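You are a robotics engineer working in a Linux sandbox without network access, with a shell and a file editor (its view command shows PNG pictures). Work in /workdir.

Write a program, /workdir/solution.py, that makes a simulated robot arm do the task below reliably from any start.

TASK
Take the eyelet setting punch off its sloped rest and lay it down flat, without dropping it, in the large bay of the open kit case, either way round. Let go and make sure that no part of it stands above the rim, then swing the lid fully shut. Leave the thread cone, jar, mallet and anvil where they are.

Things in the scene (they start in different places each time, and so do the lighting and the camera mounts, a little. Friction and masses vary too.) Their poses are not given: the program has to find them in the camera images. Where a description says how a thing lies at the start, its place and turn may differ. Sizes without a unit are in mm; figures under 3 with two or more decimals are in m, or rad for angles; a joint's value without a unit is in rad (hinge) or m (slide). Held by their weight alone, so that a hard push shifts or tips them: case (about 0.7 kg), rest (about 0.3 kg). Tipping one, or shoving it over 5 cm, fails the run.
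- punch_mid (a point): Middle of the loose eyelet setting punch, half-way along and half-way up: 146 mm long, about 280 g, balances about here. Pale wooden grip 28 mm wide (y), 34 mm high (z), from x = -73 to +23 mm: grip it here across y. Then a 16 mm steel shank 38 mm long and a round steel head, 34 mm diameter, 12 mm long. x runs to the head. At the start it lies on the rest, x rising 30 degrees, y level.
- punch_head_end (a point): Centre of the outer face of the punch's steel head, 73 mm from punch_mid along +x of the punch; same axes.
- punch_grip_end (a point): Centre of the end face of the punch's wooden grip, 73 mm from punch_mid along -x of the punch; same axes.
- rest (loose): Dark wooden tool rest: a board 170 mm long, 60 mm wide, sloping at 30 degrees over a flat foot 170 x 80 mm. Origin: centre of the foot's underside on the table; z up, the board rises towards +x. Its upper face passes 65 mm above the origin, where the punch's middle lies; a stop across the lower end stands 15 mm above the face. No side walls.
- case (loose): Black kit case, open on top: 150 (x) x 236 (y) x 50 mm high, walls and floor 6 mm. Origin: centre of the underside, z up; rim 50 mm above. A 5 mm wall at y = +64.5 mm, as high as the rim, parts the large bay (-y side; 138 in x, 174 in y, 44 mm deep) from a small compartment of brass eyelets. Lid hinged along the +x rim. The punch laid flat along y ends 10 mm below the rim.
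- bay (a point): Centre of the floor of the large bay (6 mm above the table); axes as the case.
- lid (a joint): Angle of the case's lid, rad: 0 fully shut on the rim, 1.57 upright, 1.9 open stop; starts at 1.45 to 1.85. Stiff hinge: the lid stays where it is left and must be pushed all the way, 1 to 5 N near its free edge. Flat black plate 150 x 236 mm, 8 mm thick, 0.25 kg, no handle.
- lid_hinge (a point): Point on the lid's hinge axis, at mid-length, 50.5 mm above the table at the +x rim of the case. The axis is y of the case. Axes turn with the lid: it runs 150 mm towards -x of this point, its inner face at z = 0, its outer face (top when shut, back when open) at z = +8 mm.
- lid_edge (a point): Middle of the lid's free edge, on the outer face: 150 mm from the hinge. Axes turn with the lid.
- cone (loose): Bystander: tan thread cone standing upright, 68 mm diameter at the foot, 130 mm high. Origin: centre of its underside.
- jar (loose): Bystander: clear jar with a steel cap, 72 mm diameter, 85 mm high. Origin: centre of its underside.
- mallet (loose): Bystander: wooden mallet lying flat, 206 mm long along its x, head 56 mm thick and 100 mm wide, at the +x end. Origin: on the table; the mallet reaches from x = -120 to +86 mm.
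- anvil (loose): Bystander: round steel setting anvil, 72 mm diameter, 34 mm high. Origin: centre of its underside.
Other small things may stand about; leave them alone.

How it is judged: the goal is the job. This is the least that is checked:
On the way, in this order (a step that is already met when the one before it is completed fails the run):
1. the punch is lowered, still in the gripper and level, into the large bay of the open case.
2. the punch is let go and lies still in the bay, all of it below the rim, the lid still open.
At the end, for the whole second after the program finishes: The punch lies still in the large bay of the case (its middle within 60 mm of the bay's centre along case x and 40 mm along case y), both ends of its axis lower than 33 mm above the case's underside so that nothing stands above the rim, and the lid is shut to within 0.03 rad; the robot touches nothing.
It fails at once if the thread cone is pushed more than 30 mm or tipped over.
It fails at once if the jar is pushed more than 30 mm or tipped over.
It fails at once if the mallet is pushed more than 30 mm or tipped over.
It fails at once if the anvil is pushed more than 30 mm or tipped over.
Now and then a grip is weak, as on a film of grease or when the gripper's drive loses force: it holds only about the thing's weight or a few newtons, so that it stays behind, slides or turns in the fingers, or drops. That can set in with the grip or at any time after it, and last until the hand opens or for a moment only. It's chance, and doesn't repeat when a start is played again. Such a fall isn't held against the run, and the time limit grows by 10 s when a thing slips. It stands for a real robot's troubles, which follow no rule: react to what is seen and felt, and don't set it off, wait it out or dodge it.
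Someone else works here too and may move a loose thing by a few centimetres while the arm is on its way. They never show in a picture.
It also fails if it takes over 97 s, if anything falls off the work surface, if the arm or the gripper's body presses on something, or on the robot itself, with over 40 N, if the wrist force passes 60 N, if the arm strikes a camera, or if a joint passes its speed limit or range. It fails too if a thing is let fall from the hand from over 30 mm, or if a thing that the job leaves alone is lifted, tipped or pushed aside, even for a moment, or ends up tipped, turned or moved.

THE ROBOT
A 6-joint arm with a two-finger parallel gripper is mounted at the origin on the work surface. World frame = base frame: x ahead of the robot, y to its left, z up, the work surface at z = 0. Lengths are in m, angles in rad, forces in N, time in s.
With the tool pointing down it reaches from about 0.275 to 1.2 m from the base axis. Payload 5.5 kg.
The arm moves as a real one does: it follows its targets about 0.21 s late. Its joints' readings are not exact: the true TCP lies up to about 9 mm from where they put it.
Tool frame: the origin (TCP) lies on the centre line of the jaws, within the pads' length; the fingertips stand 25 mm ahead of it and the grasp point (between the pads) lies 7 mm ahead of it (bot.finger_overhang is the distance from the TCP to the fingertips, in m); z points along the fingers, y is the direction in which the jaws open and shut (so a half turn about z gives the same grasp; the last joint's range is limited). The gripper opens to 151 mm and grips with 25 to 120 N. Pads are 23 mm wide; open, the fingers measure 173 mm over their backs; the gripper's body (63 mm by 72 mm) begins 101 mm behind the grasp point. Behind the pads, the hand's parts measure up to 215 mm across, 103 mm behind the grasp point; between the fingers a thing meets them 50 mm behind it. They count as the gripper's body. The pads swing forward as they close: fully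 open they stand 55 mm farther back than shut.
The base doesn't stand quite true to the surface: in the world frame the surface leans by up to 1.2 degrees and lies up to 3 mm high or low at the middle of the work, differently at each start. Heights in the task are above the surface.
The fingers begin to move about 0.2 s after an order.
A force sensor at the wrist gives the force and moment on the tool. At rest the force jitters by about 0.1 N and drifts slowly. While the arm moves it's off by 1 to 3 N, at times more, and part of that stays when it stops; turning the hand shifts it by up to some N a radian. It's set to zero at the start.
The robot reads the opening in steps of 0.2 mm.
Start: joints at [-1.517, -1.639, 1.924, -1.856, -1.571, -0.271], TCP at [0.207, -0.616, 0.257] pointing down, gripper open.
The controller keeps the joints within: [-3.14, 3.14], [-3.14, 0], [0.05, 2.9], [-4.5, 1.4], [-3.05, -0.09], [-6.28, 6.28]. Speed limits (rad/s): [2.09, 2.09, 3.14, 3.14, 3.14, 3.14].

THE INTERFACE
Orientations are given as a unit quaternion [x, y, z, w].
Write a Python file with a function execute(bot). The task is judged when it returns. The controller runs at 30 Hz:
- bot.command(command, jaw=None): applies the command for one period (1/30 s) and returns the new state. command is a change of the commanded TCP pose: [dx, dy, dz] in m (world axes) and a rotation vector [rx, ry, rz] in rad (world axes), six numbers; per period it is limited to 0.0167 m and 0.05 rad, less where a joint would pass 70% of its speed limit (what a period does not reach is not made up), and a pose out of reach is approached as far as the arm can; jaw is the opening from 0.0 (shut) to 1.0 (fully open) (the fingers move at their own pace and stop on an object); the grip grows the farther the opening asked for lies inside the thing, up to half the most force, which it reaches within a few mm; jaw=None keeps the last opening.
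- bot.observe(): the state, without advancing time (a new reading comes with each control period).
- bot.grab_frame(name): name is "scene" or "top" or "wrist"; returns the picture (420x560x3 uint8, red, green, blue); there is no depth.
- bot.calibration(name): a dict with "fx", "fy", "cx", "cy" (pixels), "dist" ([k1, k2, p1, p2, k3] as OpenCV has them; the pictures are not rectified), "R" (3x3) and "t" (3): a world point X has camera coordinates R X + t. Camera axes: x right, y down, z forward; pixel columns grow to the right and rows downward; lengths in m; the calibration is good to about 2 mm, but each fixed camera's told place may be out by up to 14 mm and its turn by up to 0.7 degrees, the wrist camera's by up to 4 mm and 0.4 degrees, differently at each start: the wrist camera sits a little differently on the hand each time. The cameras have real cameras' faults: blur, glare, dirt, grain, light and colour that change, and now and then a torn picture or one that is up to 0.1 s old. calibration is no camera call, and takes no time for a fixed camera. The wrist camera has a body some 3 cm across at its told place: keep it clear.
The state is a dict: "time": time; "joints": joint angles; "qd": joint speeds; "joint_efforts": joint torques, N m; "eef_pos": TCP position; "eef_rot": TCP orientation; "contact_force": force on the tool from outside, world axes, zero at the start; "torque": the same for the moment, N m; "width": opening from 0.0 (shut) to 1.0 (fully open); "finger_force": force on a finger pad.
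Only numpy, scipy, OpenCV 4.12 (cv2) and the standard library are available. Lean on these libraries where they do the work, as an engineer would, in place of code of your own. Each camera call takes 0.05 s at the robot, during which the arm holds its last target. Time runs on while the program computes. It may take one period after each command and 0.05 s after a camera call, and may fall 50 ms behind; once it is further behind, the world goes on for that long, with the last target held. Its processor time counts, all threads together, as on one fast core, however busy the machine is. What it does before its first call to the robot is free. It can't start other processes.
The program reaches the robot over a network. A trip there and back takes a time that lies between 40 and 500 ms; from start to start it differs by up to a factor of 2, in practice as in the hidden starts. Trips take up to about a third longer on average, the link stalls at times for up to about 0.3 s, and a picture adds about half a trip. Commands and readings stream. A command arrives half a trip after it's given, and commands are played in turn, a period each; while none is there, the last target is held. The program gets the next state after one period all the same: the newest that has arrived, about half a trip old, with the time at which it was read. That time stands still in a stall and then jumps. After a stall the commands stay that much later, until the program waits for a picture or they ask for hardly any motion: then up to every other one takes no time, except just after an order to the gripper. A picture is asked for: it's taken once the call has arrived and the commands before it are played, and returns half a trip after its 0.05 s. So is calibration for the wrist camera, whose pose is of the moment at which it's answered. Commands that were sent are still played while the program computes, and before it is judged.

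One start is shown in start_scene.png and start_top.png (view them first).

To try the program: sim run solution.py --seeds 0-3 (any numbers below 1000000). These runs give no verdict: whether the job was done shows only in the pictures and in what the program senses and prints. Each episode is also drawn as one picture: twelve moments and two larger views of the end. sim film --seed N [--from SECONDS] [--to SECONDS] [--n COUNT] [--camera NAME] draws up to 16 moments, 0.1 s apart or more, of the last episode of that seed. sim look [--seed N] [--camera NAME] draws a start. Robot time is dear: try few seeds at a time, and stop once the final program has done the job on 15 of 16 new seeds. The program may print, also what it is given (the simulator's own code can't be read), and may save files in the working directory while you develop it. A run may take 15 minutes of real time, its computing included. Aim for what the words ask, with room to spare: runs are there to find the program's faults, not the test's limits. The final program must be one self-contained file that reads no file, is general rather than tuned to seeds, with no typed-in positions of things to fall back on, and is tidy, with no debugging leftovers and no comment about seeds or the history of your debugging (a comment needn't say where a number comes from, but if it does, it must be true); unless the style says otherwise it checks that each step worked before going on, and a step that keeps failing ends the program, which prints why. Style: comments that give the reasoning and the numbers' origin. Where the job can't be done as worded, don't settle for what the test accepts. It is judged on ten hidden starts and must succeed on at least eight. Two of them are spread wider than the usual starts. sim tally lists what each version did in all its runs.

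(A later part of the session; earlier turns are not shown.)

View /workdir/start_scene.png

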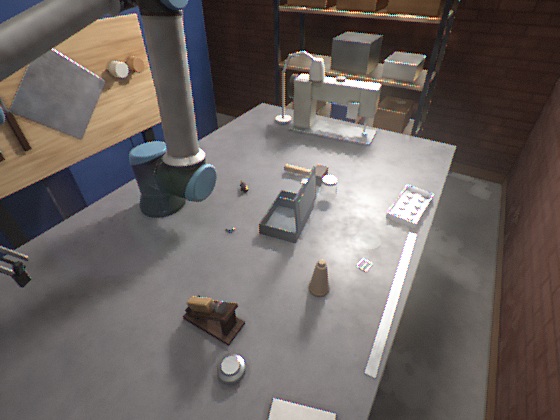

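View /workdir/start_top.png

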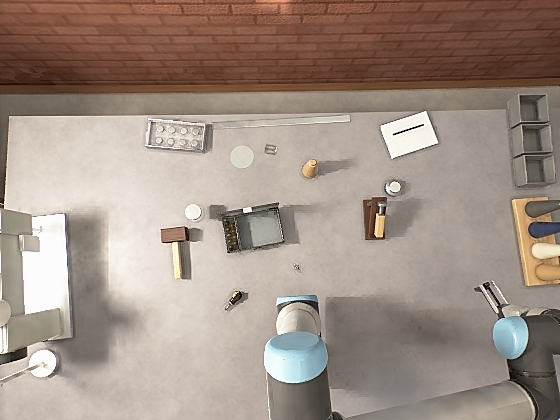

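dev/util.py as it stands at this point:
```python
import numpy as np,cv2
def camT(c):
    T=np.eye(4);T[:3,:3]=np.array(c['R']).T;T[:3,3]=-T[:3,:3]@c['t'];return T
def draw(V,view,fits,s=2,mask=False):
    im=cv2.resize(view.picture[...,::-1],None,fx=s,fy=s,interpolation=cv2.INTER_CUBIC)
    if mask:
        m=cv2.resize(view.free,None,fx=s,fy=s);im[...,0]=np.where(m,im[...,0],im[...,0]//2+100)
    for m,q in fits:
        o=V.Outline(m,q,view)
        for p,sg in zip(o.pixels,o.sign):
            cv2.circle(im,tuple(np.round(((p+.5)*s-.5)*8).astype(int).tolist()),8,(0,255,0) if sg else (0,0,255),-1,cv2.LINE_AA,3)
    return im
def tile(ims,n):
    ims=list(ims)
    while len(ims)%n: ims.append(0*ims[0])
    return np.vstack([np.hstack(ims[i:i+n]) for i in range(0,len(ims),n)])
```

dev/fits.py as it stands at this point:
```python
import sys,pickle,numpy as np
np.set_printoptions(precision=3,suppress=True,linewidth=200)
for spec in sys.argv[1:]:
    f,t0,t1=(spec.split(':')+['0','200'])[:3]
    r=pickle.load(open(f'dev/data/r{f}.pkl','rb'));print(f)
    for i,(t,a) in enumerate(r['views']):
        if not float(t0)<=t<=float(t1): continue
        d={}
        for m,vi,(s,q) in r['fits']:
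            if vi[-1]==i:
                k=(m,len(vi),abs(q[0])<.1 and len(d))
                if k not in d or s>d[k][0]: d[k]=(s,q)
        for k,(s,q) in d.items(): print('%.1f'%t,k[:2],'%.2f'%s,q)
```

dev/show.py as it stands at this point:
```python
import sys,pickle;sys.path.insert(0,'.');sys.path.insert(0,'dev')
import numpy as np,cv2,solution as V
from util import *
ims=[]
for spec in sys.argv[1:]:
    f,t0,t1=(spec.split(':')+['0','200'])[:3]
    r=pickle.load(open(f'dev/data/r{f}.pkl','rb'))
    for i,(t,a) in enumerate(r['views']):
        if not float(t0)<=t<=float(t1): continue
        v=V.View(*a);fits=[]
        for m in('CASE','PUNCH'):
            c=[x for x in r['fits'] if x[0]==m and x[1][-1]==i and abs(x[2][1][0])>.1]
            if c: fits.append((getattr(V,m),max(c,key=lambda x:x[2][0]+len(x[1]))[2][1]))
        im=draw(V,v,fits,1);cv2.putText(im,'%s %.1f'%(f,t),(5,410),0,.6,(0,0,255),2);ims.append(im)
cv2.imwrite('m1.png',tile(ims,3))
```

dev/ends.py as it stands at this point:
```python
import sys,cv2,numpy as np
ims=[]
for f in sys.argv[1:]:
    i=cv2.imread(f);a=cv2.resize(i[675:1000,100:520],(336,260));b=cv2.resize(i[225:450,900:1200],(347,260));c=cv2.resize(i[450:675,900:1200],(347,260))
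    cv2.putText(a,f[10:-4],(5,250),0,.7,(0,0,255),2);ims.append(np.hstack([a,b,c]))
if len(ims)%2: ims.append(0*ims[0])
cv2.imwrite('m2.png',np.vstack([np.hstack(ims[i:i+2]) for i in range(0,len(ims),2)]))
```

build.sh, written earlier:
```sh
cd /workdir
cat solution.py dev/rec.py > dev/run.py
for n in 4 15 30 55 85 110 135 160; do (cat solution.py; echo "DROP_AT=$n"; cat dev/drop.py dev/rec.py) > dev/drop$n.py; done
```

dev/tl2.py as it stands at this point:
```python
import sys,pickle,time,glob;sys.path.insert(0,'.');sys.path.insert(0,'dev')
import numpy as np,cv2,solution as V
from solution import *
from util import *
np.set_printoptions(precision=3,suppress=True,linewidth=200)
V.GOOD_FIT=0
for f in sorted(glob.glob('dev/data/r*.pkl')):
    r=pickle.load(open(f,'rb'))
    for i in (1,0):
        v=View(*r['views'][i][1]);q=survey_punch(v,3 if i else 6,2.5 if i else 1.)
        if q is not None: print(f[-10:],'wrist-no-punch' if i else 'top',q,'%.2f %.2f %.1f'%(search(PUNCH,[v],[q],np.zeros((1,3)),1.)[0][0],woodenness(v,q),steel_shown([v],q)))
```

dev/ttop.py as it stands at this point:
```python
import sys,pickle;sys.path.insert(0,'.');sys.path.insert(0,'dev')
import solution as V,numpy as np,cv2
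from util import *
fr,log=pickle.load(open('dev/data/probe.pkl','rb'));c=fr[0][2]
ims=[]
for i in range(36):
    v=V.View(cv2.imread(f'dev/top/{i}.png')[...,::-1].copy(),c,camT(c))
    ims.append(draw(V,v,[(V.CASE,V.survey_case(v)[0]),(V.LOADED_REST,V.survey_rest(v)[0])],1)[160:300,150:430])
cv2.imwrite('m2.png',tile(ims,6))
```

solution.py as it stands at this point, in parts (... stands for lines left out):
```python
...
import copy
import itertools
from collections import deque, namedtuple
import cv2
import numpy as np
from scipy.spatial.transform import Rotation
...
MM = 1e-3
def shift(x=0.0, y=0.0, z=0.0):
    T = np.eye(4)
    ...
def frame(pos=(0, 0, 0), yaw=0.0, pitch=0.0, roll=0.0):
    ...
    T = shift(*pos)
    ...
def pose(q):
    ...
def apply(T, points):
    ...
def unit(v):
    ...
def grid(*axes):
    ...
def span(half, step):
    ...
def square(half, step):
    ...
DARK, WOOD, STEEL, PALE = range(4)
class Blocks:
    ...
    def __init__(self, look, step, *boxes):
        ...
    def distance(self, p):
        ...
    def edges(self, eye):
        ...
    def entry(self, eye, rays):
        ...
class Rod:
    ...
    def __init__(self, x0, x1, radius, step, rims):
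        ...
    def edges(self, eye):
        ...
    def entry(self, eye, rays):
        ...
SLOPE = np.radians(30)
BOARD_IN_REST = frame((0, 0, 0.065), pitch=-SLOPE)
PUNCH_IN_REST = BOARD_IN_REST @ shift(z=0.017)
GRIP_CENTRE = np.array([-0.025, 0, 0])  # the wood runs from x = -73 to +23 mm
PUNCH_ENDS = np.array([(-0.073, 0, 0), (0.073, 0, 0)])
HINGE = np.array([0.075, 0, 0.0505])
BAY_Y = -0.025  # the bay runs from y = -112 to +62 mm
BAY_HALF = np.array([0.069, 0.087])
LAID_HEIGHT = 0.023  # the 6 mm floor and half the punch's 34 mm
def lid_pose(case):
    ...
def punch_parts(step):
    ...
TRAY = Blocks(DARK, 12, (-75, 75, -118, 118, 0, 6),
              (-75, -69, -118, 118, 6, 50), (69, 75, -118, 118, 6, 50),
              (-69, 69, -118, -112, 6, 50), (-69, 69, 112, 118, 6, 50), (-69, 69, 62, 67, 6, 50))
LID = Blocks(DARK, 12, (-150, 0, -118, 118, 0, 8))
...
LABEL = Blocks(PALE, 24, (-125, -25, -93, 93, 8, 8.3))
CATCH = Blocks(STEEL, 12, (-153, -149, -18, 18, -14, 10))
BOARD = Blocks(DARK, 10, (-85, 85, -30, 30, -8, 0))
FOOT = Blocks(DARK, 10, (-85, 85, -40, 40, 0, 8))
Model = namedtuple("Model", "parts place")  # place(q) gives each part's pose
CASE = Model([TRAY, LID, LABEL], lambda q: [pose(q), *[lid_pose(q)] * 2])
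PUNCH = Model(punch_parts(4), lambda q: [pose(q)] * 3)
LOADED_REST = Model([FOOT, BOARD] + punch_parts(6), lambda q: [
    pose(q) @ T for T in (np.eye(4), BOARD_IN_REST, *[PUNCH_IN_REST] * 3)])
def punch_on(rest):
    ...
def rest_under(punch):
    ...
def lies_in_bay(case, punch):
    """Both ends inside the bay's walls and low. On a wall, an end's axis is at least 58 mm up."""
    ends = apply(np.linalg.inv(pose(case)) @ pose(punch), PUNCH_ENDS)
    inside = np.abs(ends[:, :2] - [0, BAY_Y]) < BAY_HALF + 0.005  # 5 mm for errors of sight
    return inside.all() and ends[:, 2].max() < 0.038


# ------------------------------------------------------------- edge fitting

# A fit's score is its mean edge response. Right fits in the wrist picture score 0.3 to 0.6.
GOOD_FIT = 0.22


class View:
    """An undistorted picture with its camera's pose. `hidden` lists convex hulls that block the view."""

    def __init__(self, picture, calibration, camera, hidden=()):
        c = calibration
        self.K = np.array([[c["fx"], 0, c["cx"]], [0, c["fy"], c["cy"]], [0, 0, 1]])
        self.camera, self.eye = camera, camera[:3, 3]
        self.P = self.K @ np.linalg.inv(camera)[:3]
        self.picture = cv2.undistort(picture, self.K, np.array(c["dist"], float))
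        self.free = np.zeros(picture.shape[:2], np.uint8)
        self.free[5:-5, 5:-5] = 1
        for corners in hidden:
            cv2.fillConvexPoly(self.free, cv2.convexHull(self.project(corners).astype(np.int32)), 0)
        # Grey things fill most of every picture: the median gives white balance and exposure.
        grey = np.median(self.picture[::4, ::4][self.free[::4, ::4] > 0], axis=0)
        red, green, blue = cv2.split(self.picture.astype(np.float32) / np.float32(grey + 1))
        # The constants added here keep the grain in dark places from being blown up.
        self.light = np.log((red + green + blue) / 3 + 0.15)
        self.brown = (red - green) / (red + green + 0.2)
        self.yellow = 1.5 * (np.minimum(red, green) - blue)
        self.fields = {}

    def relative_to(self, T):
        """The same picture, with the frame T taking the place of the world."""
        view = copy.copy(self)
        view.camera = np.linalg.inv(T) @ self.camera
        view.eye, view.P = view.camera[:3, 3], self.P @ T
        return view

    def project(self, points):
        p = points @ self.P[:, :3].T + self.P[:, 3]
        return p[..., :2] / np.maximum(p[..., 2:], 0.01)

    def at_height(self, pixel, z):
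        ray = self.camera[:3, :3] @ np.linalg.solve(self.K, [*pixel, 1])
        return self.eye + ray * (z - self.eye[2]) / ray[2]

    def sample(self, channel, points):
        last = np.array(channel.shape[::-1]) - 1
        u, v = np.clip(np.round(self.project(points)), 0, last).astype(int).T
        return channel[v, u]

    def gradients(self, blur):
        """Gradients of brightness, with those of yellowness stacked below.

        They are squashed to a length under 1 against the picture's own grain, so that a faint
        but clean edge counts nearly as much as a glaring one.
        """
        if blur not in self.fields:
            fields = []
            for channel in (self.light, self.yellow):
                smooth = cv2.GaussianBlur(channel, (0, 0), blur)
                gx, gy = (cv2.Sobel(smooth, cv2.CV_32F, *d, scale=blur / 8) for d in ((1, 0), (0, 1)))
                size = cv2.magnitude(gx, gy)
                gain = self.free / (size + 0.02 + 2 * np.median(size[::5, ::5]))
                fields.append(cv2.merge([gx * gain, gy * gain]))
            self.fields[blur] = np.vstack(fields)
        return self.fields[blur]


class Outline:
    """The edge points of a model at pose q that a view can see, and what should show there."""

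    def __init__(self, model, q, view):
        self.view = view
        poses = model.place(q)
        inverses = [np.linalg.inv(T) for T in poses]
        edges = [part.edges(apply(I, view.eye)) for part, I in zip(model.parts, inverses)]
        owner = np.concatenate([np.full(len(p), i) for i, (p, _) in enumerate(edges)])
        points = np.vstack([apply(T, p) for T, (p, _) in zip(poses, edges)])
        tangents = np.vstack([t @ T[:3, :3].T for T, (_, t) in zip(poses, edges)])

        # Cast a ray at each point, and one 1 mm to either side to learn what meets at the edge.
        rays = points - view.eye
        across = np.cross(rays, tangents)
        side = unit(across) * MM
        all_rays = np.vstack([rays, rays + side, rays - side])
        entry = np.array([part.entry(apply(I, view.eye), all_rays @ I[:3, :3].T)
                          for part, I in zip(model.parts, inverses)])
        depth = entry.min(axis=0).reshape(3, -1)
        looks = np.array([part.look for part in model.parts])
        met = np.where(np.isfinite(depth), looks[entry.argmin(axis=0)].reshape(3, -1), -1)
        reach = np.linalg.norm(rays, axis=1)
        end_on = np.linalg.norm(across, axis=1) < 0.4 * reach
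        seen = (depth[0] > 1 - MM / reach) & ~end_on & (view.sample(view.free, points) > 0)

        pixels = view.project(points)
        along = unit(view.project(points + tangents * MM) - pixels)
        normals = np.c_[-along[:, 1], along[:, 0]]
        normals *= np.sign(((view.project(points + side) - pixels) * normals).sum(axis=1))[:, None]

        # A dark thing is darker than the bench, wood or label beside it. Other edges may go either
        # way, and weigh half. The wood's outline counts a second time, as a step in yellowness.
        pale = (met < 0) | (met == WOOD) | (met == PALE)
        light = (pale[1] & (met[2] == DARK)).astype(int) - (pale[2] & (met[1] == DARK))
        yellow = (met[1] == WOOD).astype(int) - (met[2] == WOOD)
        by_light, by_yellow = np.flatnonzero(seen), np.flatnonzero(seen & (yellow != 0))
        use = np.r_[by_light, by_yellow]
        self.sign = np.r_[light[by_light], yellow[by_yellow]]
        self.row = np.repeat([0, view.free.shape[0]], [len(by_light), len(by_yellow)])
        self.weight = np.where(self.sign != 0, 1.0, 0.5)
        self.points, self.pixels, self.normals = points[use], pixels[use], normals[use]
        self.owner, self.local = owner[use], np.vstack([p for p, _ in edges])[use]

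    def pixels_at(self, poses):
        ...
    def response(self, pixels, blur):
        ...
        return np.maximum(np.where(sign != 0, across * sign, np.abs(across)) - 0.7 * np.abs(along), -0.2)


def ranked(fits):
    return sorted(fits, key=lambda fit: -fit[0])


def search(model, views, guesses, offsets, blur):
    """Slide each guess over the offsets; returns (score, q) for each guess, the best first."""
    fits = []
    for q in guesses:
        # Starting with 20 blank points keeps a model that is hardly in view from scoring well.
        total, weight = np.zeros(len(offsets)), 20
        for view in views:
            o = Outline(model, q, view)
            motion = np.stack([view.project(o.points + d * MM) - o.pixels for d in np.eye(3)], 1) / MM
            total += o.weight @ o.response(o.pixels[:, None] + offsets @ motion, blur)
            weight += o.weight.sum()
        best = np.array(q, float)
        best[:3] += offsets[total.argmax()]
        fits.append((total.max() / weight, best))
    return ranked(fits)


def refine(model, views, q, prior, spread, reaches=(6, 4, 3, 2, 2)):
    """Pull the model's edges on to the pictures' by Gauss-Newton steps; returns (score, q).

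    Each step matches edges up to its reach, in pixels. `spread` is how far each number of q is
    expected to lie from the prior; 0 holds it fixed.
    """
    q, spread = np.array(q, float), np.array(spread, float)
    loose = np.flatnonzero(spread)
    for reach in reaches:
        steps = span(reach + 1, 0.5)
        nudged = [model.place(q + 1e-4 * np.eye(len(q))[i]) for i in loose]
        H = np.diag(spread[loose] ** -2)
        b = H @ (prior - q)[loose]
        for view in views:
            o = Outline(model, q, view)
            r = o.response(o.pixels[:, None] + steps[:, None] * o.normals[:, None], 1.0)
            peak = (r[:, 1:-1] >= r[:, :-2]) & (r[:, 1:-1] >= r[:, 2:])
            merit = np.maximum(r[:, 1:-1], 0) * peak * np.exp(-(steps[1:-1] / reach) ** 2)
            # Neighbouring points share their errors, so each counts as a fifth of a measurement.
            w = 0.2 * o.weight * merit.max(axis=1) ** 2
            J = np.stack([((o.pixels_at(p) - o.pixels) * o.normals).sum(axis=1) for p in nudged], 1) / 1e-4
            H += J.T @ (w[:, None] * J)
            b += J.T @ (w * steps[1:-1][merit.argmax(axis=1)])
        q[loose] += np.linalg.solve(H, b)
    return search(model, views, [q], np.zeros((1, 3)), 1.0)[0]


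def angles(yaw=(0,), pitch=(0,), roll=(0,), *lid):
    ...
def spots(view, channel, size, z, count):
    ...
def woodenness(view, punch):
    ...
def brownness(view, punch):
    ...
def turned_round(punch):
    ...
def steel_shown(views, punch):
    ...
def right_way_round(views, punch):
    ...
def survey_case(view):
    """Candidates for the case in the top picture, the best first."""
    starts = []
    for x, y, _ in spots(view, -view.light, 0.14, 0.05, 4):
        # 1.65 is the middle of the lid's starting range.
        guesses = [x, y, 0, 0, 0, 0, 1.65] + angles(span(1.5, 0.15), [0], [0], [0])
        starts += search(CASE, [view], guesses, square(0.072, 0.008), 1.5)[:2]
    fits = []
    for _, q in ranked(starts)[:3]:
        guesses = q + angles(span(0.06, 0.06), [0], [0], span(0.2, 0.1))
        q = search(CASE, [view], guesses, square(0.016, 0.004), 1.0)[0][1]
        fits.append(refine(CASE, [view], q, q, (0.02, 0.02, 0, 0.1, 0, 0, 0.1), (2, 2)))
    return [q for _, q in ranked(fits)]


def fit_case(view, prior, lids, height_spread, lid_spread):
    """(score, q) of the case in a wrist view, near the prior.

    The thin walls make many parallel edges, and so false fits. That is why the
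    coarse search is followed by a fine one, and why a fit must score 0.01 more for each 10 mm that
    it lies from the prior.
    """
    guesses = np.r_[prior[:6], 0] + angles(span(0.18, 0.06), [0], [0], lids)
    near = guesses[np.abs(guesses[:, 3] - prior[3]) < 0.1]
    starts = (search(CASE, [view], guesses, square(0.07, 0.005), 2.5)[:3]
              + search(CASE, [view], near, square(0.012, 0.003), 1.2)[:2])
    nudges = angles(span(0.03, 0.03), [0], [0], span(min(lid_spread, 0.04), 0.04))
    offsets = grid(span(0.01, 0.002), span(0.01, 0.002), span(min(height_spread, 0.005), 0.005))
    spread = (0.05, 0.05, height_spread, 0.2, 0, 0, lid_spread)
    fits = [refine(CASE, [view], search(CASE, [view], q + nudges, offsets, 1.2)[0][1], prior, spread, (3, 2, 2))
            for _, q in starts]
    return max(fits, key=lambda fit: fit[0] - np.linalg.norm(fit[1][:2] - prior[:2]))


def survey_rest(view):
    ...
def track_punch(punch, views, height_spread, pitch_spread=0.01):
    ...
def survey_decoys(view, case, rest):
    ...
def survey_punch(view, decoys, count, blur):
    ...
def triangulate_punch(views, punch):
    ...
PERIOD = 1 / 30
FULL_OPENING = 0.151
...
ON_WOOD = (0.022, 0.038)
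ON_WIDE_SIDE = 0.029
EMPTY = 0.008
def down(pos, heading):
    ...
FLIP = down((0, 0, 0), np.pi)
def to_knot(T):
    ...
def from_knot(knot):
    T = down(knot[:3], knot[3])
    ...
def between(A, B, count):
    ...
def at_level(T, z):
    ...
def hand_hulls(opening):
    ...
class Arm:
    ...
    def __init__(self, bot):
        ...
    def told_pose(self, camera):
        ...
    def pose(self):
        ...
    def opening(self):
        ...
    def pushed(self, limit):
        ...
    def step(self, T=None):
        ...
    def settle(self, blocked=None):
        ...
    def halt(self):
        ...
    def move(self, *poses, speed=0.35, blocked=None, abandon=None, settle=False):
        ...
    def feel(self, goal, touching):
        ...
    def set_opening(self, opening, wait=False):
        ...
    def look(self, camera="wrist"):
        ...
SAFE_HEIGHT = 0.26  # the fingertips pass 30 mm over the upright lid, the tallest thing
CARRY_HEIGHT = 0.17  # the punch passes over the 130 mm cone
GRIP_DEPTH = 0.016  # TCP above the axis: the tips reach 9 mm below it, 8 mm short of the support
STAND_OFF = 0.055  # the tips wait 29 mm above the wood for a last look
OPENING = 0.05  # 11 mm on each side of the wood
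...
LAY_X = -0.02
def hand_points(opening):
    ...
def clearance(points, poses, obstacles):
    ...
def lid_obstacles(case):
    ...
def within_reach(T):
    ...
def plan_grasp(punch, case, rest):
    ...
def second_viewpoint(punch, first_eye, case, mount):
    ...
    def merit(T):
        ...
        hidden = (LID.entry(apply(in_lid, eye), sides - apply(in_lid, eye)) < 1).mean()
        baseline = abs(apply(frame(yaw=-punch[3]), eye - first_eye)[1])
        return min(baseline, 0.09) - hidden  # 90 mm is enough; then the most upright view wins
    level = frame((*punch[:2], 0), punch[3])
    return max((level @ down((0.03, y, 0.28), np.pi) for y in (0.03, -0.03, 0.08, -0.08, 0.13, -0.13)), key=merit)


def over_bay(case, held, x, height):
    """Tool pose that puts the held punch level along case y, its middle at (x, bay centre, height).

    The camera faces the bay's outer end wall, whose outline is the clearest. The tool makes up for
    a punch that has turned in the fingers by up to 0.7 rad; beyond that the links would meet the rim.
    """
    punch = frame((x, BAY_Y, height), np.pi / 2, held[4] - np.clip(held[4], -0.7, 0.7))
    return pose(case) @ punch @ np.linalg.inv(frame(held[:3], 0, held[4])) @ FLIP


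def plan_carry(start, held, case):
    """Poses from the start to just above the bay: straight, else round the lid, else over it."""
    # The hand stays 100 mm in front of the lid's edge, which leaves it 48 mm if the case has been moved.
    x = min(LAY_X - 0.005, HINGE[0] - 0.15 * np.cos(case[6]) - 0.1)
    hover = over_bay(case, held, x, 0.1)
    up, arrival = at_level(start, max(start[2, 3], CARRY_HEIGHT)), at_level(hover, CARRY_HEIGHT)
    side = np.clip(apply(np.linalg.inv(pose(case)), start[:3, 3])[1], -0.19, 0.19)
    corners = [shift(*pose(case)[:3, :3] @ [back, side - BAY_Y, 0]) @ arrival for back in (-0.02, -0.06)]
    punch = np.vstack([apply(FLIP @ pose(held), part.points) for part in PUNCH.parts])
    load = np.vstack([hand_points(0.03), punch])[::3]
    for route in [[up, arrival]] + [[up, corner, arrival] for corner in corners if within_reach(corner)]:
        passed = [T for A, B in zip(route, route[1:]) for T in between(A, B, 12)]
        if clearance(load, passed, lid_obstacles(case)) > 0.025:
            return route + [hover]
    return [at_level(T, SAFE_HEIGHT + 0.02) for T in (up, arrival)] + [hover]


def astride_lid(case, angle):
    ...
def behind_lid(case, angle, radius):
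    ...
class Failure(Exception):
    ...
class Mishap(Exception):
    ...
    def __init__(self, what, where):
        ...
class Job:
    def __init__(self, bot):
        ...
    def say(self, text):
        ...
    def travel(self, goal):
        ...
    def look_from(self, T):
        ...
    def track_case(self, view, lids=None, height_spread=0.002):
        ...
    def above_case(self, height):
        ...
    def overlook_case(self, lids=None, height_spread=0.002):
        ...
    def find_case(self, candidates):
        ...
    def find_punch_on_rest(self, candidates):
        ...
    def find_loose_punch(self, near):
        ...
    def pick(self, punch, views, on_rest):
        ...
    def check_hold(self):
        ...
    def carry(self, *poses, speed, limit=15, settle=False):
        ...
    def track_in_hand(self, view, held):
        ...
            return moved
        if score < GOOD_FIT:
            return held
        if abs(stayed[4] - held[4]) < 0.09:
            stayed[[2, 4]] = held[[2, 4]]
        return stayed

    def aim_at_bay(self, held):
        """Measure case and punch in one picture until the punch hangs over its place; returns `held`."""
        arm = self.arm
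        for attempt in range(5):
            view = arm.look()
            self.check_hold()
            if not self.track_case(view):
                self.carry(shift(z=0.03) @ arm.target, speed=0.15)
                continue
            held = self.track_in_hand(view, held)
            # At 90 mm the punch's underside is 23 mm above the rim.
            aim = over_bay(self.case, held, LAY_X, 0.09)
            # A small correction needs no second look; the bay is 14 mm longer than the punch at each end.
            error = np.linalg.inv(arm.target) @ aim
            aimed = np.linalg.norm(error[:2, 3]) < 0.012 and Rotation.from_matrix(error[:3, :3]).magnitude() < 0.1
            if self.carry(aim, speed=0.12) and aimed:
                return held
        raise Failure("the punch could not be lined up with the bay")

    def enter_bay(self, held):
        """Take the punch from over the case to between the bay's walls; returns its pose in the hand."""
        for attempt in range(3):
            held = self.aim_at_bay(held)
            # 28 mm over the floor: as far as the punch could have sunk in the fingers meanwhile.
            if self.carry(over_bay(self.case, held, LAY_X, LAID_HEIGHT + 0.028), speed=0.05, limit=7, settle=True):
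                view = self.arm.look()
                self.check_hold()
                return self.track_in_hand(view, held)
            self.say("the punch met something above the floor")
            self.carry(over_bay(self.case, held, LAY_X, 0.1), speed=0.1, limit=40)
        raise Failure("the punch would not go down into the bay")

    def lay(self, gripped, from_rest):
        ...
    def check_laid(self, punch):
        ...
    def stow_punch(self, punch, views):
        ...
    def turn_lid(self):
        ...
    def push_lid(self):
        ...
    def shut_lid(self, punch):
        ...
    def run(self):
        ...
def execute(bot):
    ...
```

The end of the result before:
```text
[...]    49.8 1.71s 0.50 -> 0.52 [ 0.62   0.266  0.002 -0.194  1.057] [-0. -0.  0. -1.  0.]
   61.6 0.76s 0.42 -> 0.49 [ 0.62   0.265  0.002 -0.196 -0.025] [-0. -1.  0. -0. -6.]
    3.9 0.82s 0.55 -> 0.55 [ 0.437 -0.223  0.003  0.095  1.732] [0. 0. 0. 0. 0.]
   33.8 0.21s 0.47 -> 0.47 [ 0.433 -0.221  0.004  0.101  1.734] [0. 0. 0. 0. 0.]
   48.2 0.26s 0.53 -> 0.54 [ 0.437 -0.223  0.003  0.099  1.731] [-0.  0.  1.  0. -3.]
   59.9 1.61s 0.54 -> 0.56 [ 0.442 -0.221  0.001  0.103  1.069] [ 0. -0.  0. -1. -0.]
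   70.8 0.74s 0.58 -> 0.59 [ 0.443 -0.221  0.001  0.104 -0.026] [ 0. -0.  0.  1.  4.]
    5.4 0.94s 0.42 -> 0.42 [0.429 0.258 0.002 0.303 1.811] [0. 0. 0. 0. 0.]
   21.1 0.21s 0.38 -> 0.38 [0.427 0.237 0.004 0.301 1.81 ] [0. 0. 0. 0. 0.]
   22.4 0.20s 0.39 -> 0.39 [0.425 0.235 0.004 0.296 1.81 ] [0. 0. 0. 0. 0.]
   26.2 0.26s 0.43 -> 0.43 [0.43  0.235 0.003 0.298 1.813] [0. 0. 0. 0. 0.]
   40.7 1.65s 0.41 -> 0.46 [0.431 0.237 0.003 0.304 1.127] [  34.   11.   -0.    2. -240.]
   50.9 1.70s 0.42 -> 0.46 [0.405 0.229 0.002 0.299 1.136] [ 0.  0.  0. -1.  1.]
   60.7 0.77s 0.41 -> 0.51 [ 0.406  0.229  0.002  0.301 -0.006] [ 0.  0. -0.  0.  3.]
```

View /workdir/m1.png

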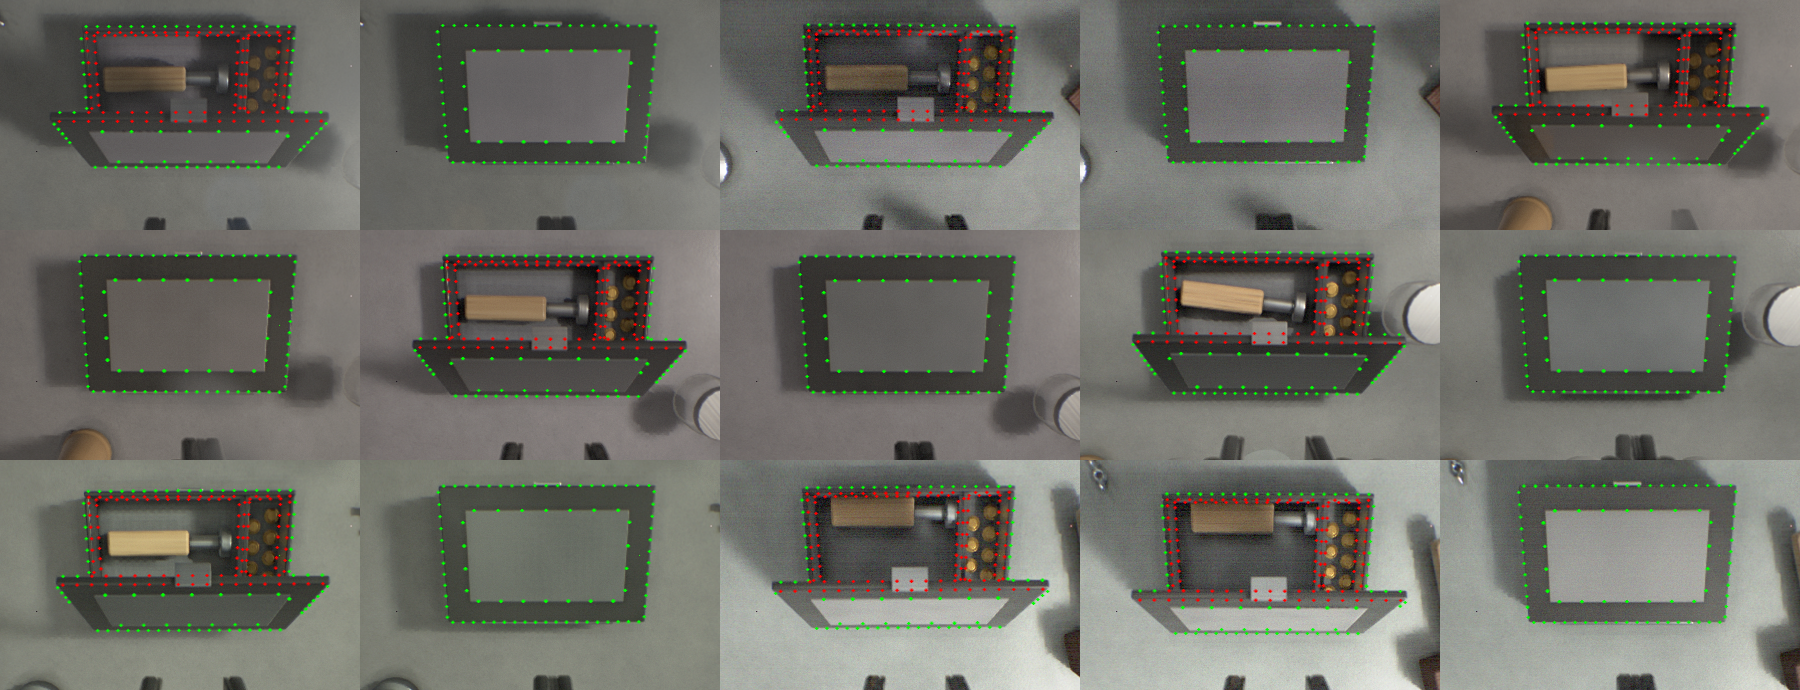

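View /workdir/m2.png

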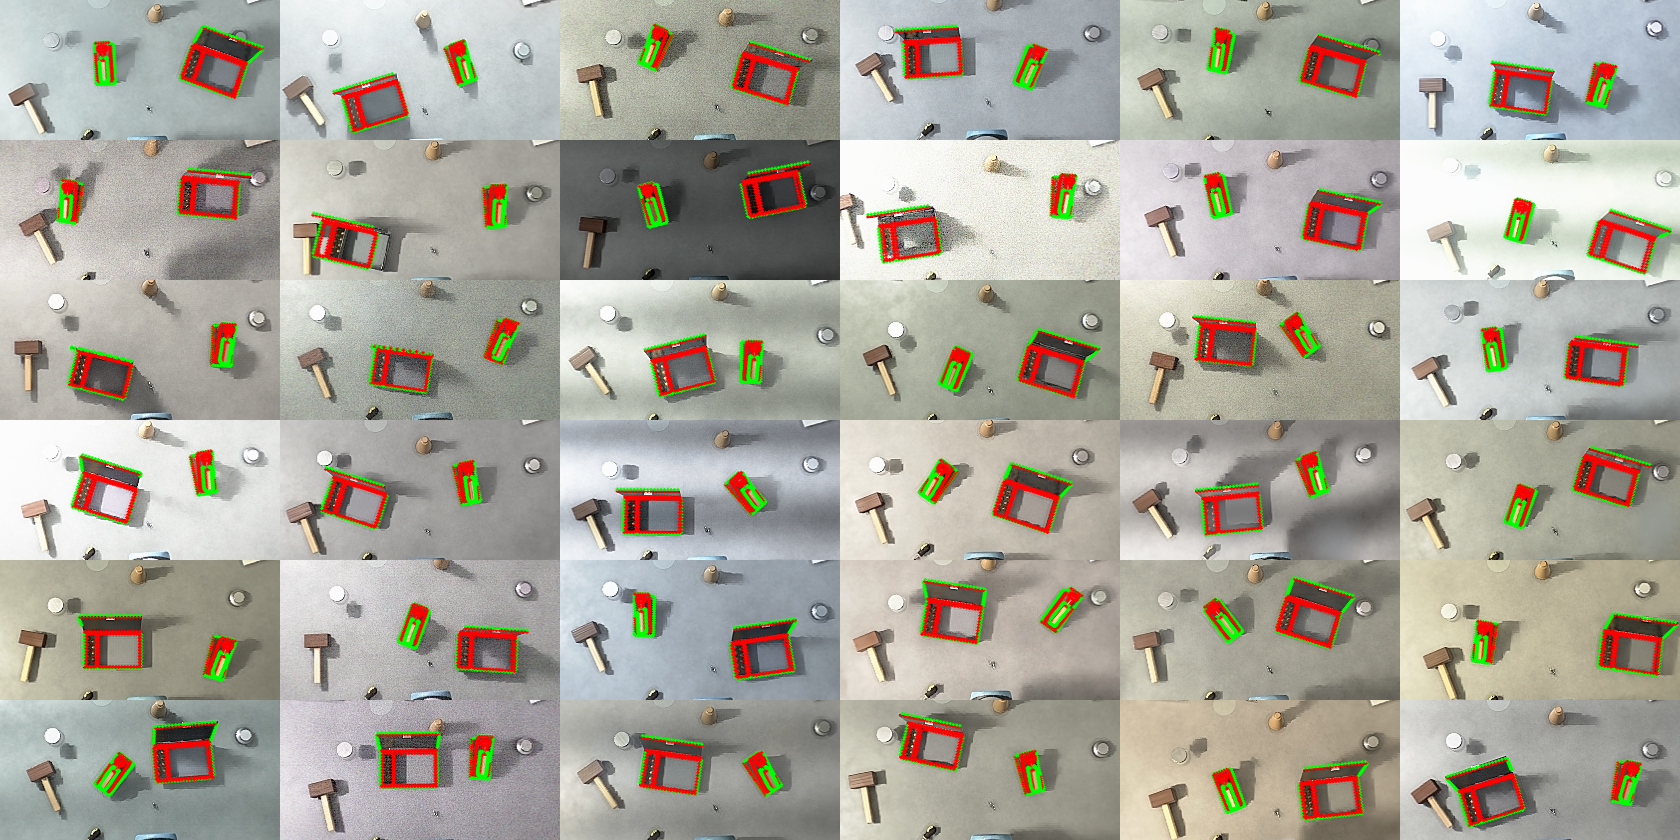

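```bash
cd /workdir; python3 - <<'E'
s=open('solution.py').read()
def rep(a,b):
    global s
    assert s.count(a)==1,a
    s=s.replace(a,b)
rep("square(0.016, 0.004), 1.0)","square(0.06, 0.004), 1.0)")
rep('''That is why the
    coarse search is followed by a fine one, and why a fit must score 0.01 more for each 10 mm that
    it lies from the prior.
''','''That is why several starts, from
    a wide search and from one close to the prior, are each searched again finely.
''')
rep('''    fits = [refine(CASE, [view], search(CASE, [view], q + nudges, offsets, 1.2)[0][1], prior, spread, (3, 2, 2))
            for _, q in starts]
    return max(fits, key=lambda fit: fit[0] - np.linalg.norm(fit[1][:2] - prior[:2]))
''','''    starts = [search(CASE, [view], q + nudges, offsets, 1.2)[0][1] for _, q in starts]
    return ranked(refine(CASE, [view], q, prior, spread, (3, 2, 2)) for q in starts)[0]
''')
open('solution.py','w').write(s)
E
cat > dev/stress.py <<'E'
import sys,pickle,time,glob;sys.path.insert(0,'.');sys.path.insert(0,'dev')
import numpy as np,cv2,solution as V
from solution import *
from multiprocessing import Pool
np.set_printoptions(precision=3,suppress=True,linewidth=220)
def job(f):
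    r=pickle.load(open(f,'rb'));rng=np.random.default_rng(0);out=[];ref=None
    for i,(t,a) in enumerate(r['views']):
        c=[x[2] for x in r['fits'] if x[0]=='CASE' and x[1][-1]==i]
        if not c or i==0: continue
        s,q=max(c,key=lambda x:x[0]);v=View(*a)
        if i==1: s0,ref=fit_case(v,np.r_[q[:2],0,q[3:6],1.65],np.linspace(1.45,1.85,5),.01,1.);fr=(np.linspace(1.45,1.85,5),.01,1.);q0=ref;n=2;D=.05
        elif a[2][2,3]<.45 and s>.22: fr=(ref[6:],.002,.015);s0,q0=fit_case(v,np.r_[q[:2],ref[2],ref[3:]],*fr);n=6;D=.04
        else: continue
        e=[]
        for k in range(n):
            an=k*2*np.pi/n+ref[3]+np.pi/2;p=q0.copy();p[:2]+=D*np.array([np.cos(an),np.sin(an)]);p[3]+=rng.uniform(-.12,.12)
            s2,q2=fit_case(v,p,*fr);d=apply(np.linalg.inv(pose(q0)),q2[:3]);e.append('%3.0f,%3.0f,%3.0f'%(d[0]*1e3,d[1]*1e3,(q2[3]-q0[3])*1e3) if np.hypot(*d[:2])>.004 or abs(q2[3]-q0[3])>.03 else '.')
        out.append('%s %4.1f %.2f %s'%(f[-10:-4],t,s0,' | '.join(e)))
    return out
with Pool(4) as p:
    for o in p.map(job,sorted(glob.glob('dev/data/r*.pkl'))): print(*o,sep='\n')
E
OMP_NUM_THREADS=1 python3 dev/stress.py;  OMP_NUM_THREADS=1 python3 -c "
import sys,pickle;sys.path[:0]=['.','dev']
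import solution as V,cv2
from util import *
c=pickle.load(open('dev/data/probe.pkl','rb'))[0][0][2]
print(V.survey_case(V.View(cv2.imread('dev/top/7.png')[...,::-1].copy(),c,camT(c)))[0])"
```

```text
126786  5.3 0.53 . | .
126786 20.5 0.45 . | . | . |  -0, -7,  2 | . | .
126786 22.0 0.46 . | . | . | . | . | .
143492  4.8 0.47 . | .
143492 19.0 0.51 . | . | . | . | . | .
143492 20.4 0.52 . | . | . | . | . | .
186330  4.8 0.47 . | .
186330 37.8 0.37 . | . | -14,  0, -9 | . | . | .
186330 39.4 0.46 . | . | . | . | . | .
223677  5.6 0.47 . | .
223677 22.0 0.42 . | . | . |  -0,-14,  7 | . | .
223677 25.5 0.45 . | . | . | . | . | .
223677 27.4 0.33 . | . | . | . | . | .
238458  5.3 0.54 . | .
238458 21.8 0.45 . | . | . |   0,-39, -0 | . | .
238458 23.4 0.51 . | . | . | . | . | .


288016  4.5 0.54 . | .
288016 18.2 0.42 . | . | . | . | . | .
288016 19.9 0.50 . | . | . | . | . | .
294104  5.6 0.49 . | .
294104 21.7 0.32  -5,  0,-12 | . |  -6,  0,-11 | . | . |  -6,  0, -8
294104 23.5 0.46 . | . | . | . | . | .

420974  4.7 0.55 . | .
420974 19.8 0.53 . | . | . | . | . | .
420974 21.6 0.52 . | . | . | . | . | .
438574  5.4 0.42 . | .
438574 21.1 0.33 . | . | . |  -1,-27,-21 | . | .
438574 22.4 0.33 . | . | . | . | . | .
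535068  4.8 0.46 . | .
535068 38.2 0.41  -4,  0,  8 | . | . |  -4, -0,  9 | . | .
574378  5.1 0.53 . | .
574378 19.8 0.53 . | . | . | . | . | .
587311  5.4 0.44 . | .
587311 36.9 0.29 . | . | . | . | . | .
587311 42.5 0.29 . | . | . | . | . |  20, 12,-56
587311 48.0 0.27   3,  2,-43 |   4,  3,-53 |  16, 14,-131 | . | . |  25, 14,-111
646081  5.3 0.46 . | .
646081 19.9 0.35 . | . | . |  -0, -7, -0 | . | .
646081 21.5 0.36 . | . | . |   0,-47, -7 | . | .
716704  4.1 0.47 . | .
810956  4.3 0.38 . | .
810956 18.7 0.33 . | . | . | . | . | .
846843  5.4 0.41 . | .
846843 20.5 0.34 . | . |  -5,  0,-10 |   7,  3,-35 |   7,  7,-35 | .
846843 22.1 0.37 . | . | . |   0,-26, -1 | . | .
847175  4.8 0.53 . | .
847175 19.5 0.48 . | . | . | . | . | .
847175 21.2 0.51 . | . | . | . | . | .
928144  5.4 0.44 . | .
928144 19.9 0.38 . | . | . | . | . | .
928144 25.2 0.36 . | . | . | . | . | .
928144 28.0 0.38 . | . | . | . | . | .
r96369  3.9 0.54 . | .
r96369 33.8 0.46 . | . | . | . | . | .
[ 0.36713459  0.29567441  0.         -0.23689143  0.          0.
  1.64270995]
```

```bash
cd /workdir; python3 - <<'E'
s=open('solution.py').read()
def rep(a,b):
    global s
    assert s.count(a)==1,a
    s=s.replace(a,b)
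def cut(a,b,new):
    global s
    i=s.index(a);j=s.index(b,i);s=s[:i]+new+s[j:]
rep('''    """The edge points of a model at pose q that a view can see, and what should show there."""

    def __init__(self, model, q, view):''','''    """The edge points of a model at pose q that a view can see, and what should show there.

    With `whole`, points outside the picture or behind the hand are kept: a search may slide them into view.
    """

    def __init__(self, model, q, view, whole=False):''')
rep("& ~end_on & (view.sample(view.free, points) > 0)","& ~end_on & (whole | (view.sample(view.free, points) > 0))")
rep("def search(model, views, guesses, offsets, blur):","def search(model, views, guesses, offsets, blur, whole=False):")
rep('''            o = Outline(model, q, view)
            motion''','''            o = Outline(model, q, view, whole)
            motion''')
rep("square(0.07, 0.005), 2.5)[:3]","square(0.07, 0.005), 2.5, whole=True)[:3]")
rep("def over_bay(case, held, x, height):","def over_bay(case, held, x, height, y=BAY_Y):")
rep("its middle at (x, bay centre, height).","its middle at (x, y, height).")
rep("frame((x, BAY_Y, height), np.pi / 2","frame((x, y, height), np.pi / 2")
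cut("    hover = over_bay(case, held, x, 0.1)","    punch = np.vstack",'''    # 20 mm towards the camera's side keeps the end wall in the picture if it has been moved 50 mm that way.
    y = BAY_Y - 0.02
    hover = over_bay(case, held, x, 0.1, y)
    up, arrival = at_level(start, max(start[2, 3], CARRY_HEIGHT)), at_level(hover, CARRY_HEIGHT)
    side = np.clip(apply(np.linalg.inv(pose(case)), start[:3, 3])[1], -0.19, 0.19)
    corners = [shift(*pose(case)[:3, :3] @ [back, side - y, 0]) @ arrival for back in (-0.02, -0.06)]
''')
cut("    def aim_at_bay","    def enter_bay",'''    def aim_at_bay(self, held):
        """Measure case and punch in one picture until the punch hangs over its place; returns `held`."""
        arm = self.arm
        for attempt in range(5):
            view, expected = arm.look(), over_bay(self.case, held, LAY_X, 0.09)
            self.check_hold()
            if not self.track_case(view):
                self.carry(shift(z=0.03) @ arm.target, speed=0.15)
                continue
            held = self.track_in_hand(view, held)
            # At 90 mm the punch's underside is 23 mm above the rim.
            aim = over_bay(self.case, held, LAY_X, 0.09)
            # A fit that agrees with the last one is confirmed; otherwise it is checked from the new place.
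            # The camera's mounting error alone makes views from two headings differ by up to 8 mm.
            change = np.linalg.inv(expected) @ aim
            agrees = np.linalg.norm(change[:2, 3]) < 0.01 and Rotation.from_matrix(change[:3, :3]).magnitude() < 0.06
            if self.carry(aim, speed=0.12) and agrees:
                return held
        raise Failure("the punch could not be lined up with the bay")

''')
open('solution.py','w').write(s)
E
OMP_NUM_THREADS=1 python3 dev/stress.py | grep ,; sh dev/build.sh; sim run dev/run.py --seeds 100-103
```

```text
223677 27.4 0.35   2,  5,-27 | . | . | . | . |   0,  5,-19
294104 21.7 0.32  -5,  0,-12 | . | . |  -6,  0, -2 | . |  -6,  0, -7
535068 38.2 0.41  -4,  0,  9 | . | . | . | . | .
587311 36.9 0.29 . | . | . |  -3, -3, 42 | . | .
587311 42.5 0.26 . |   2,  1,-37 |   5,  3,-66 | . |   5,  3,-62 |   5,  3,-68
587311 48.0 0.27   3,  2,-43 |   8,  0,-101 | . | . | . |  25, 14,-111
846843 20.5 0.34 . | . |   7,  5,-39 |  -7, -0, -0 |   7,  7,-35 | .
seed 100: ran (61.67 s, 3.73 s of it while the program computed)
  peaks (forces smoothed over 0.04 s; joint_speed as a share of its limit): {'wrist_N': 27.64, 'joint_speed': 0.55}
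  printed:
     16.8 s  punch gripped, opening 26 mm
     30.2 s  floor felt -6 mm from where it was seen
     35.3 s  the punch lies flat in the bay
     47.3 s  lid seen at 1.09 rad
     56.5 s  lid stopped -0 mm from where the rim was seen
     59.8 s  lid seen at -0.03 rad
     59.8 s  the lid is shut
    REC /workdir/dev/data/r540147.pkl
seed 101: ran (61.78 s, 3.85 s of it while the program computed)
  peaks (forces smoothed over 0.04 s; joint_speed as a share of its limit): {'wrist_N': 25.96, 'joint_speed': 0.51}
  printed:
     17.1 s  punch gripped, opening 26 mm
     30.9 s  floor felt -9 mm from where it was seen
     35.9 s  the punch lies flat in the bay
     47.2 s  lid seen at 1.08 rad
     56.7 s  lid stopped -2 mm from where the rim was seen
     59.9 s  lid seen at -0.06 rad
     59.9 s  the lid is shut
    REC /workdir/dev/data/r324671.pkl
seed 102: ran (62.4 s, 4.64 s of it while the program computed)
  peaks (forces smoothed over 0.04 s; joint_speed as a share of its limit): {'wrist_N': 25.65, 'joint_speed': 0.55}; upsets: ['case was moved 26 mm at 20.3 s']
  printed:
     17.6 s  punch gripped, opening 26 mm
     32.4 s  floor felt -8 mm from where it was seen
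     37.5 s  the punch lies flat in the bay
     49.7 s  lid seen at 1.06 rad
     57.1 s  lid stopped +5 mm from where the rim was seen
     60.3 s  lid seen at -0.02 rad
     60.3 s  the lid is shut
    REC /workdir/dev/data/r965321.pkl
seed 103: ran (23.41 s, 2.05 s of it while the program computed)
  peaks (forces smoothed over 0.04 s; joint_speed as a share of its limit): {'wrist_N': 2.77, 'joint_speed': 0.45}; upsets: ['case was moved 18 mm at 7.7 s']
  printed:
     21.9 s  stopped: the punch was not found on its rest
    REC /workdir/dev/data/r38545.pkl
seed 100 drawn, picture: /workdir/pics/film_34_100.png
seed 101 drawn, picture: /workdir/pics/film_34_101.png
seed 102 drawn, picture: /workdir/pics/film_34_102.png
seed 103 drawn, picture: /workdir/pics/film_34_103.png
4 run
```

```bash
cd /workdir; python3 dev/fits.py 38545; python3 dev/show.py 38545; python3 dev/ends.py pics/film_34_10[012].png; python3 -c "
import sys,pickle;sys.path[:0]=['.']
from solution import *
r=pickle.load(open('dev/data/r38545.pkl','rb'))
q=[x for x in r['fits'] if x[1]==[2,3]][-1][2][1]
for i in (2,3):
    v=View(*r['views'][i][1]);print(woodenness(v,q),brownness(v,q),steel_shown([v],q))"
```

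View /workdir/m1.png

View /workdir/m2.png

```text
38545
0.4 ('CASE', 1) 0.41 [0.56  0.14  0.    0.239 0.    0.    1.833]
0.4 ('LOADED_REST', 1) 0.19 [ 0.67   0.2    0.    -1.412  0.     0.   ]
0.4 ('LOADED_REST', 1) 0.07 [ 0.099 -0.685  0.     0.603  0.     0.   ]
5.2 ('CASE', 1) 0.46 [0.598 0.13  0.002 0.241 0.    0.    1.596]
8.4 ('PUNCH', 1) 0.15 [ 0.673  0.167  0.081 -1.38  -0.524 -0.   ]
10.0 ('PUNCH', 1) 0.12 [ 0.653  0.143  0.079 -1.26  -0.524  0.001]
14.9 ('PUNCH', 1) 0.09 [ 0.711 -0.005  0.08   2.907 -0.524 -0.   ]
16.4 ('PUNCH', 1) 0.12 [ 0.721 -0.008  0.079  2.756 -0.524  0.   ]
20.4 ('PUNCH', 1) 0.26 [ 0.335 -0.945  0.075  3.009 -0.524  0.001]
21.9 ('PUNCH', 1) 0.29 [ 0.327 -0.956  0.065  3.124 -0.523  0.004]
Traceback (most recent call last):
  File "<string>", line 5, in <module>
    q=[x for x in r['fits'] if x[1]==[2,3]][-1][2][1]
      ~~~~~~~~~~~~~~~~~~~~~~~~~~~~~~~~~~~~~^^^^
IndexError: list index out of range
```

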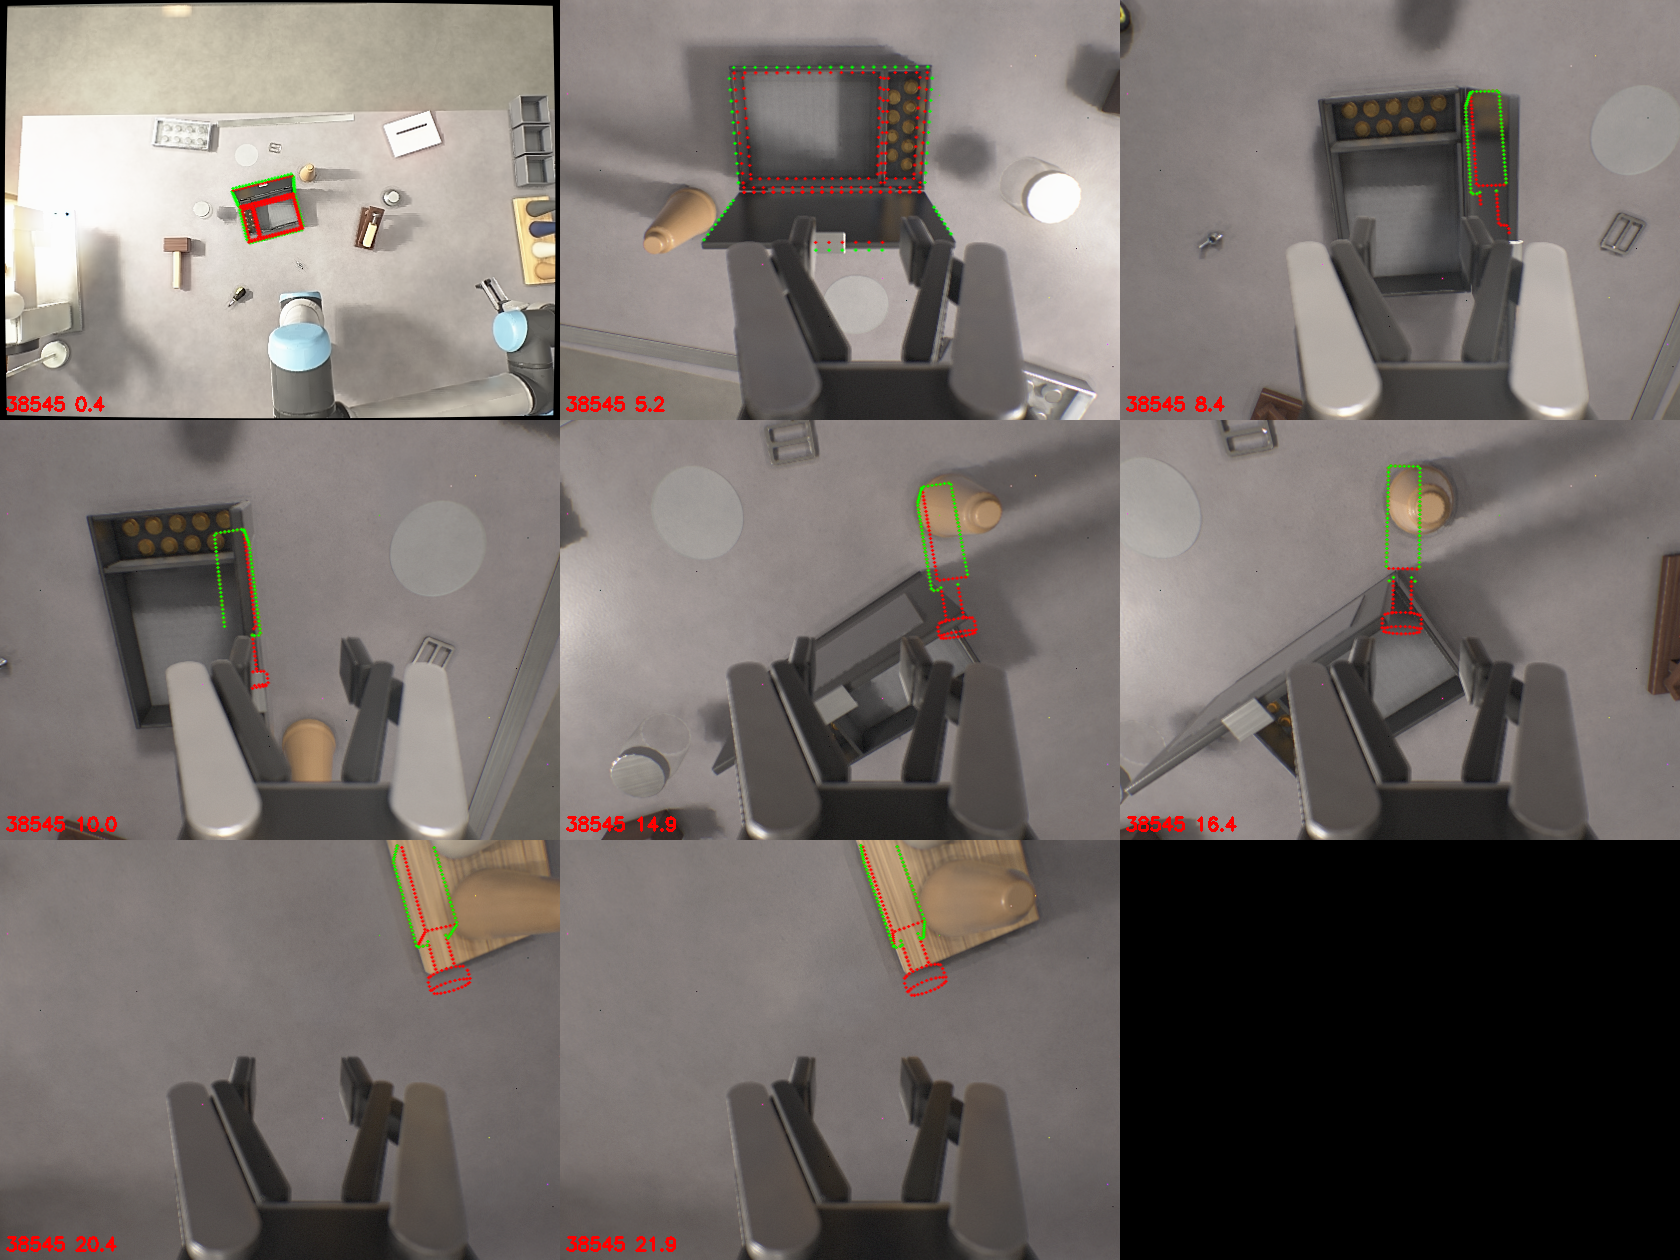

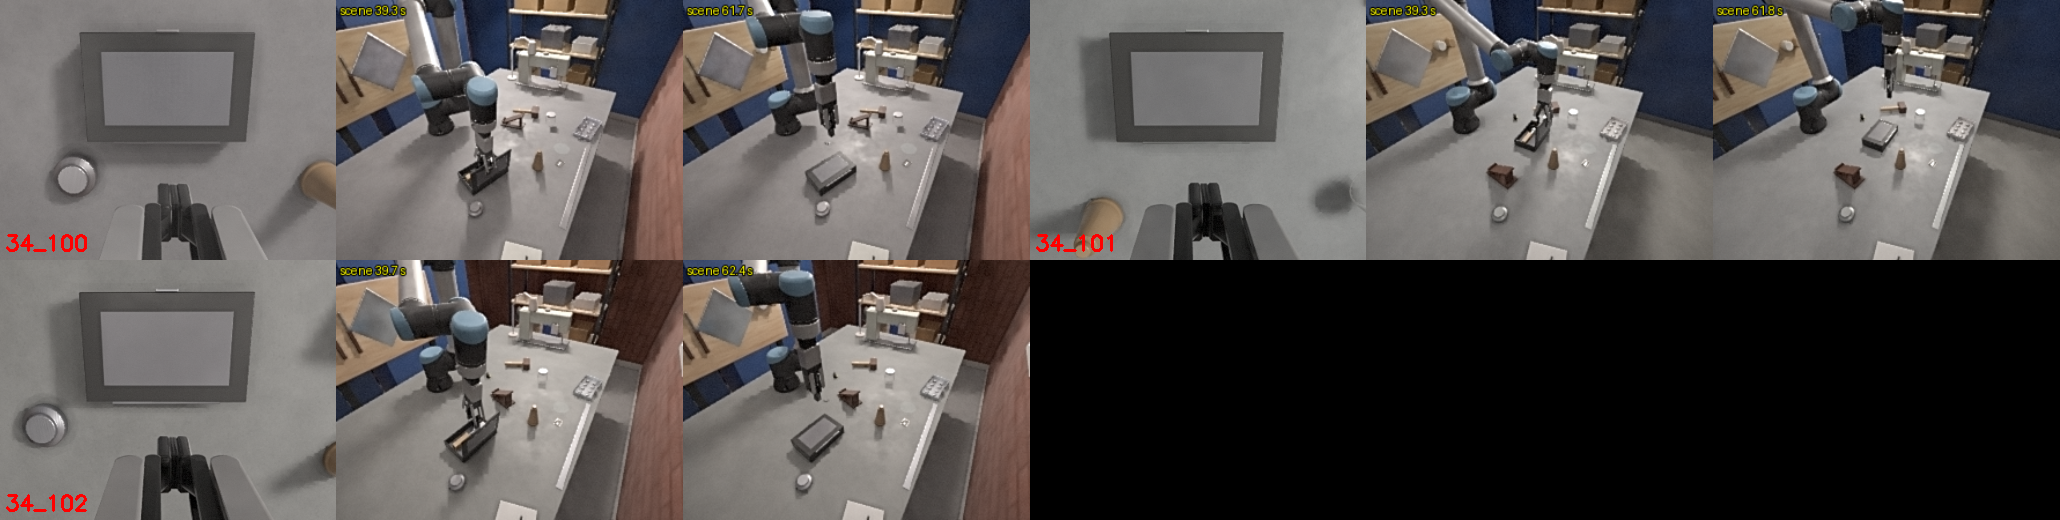

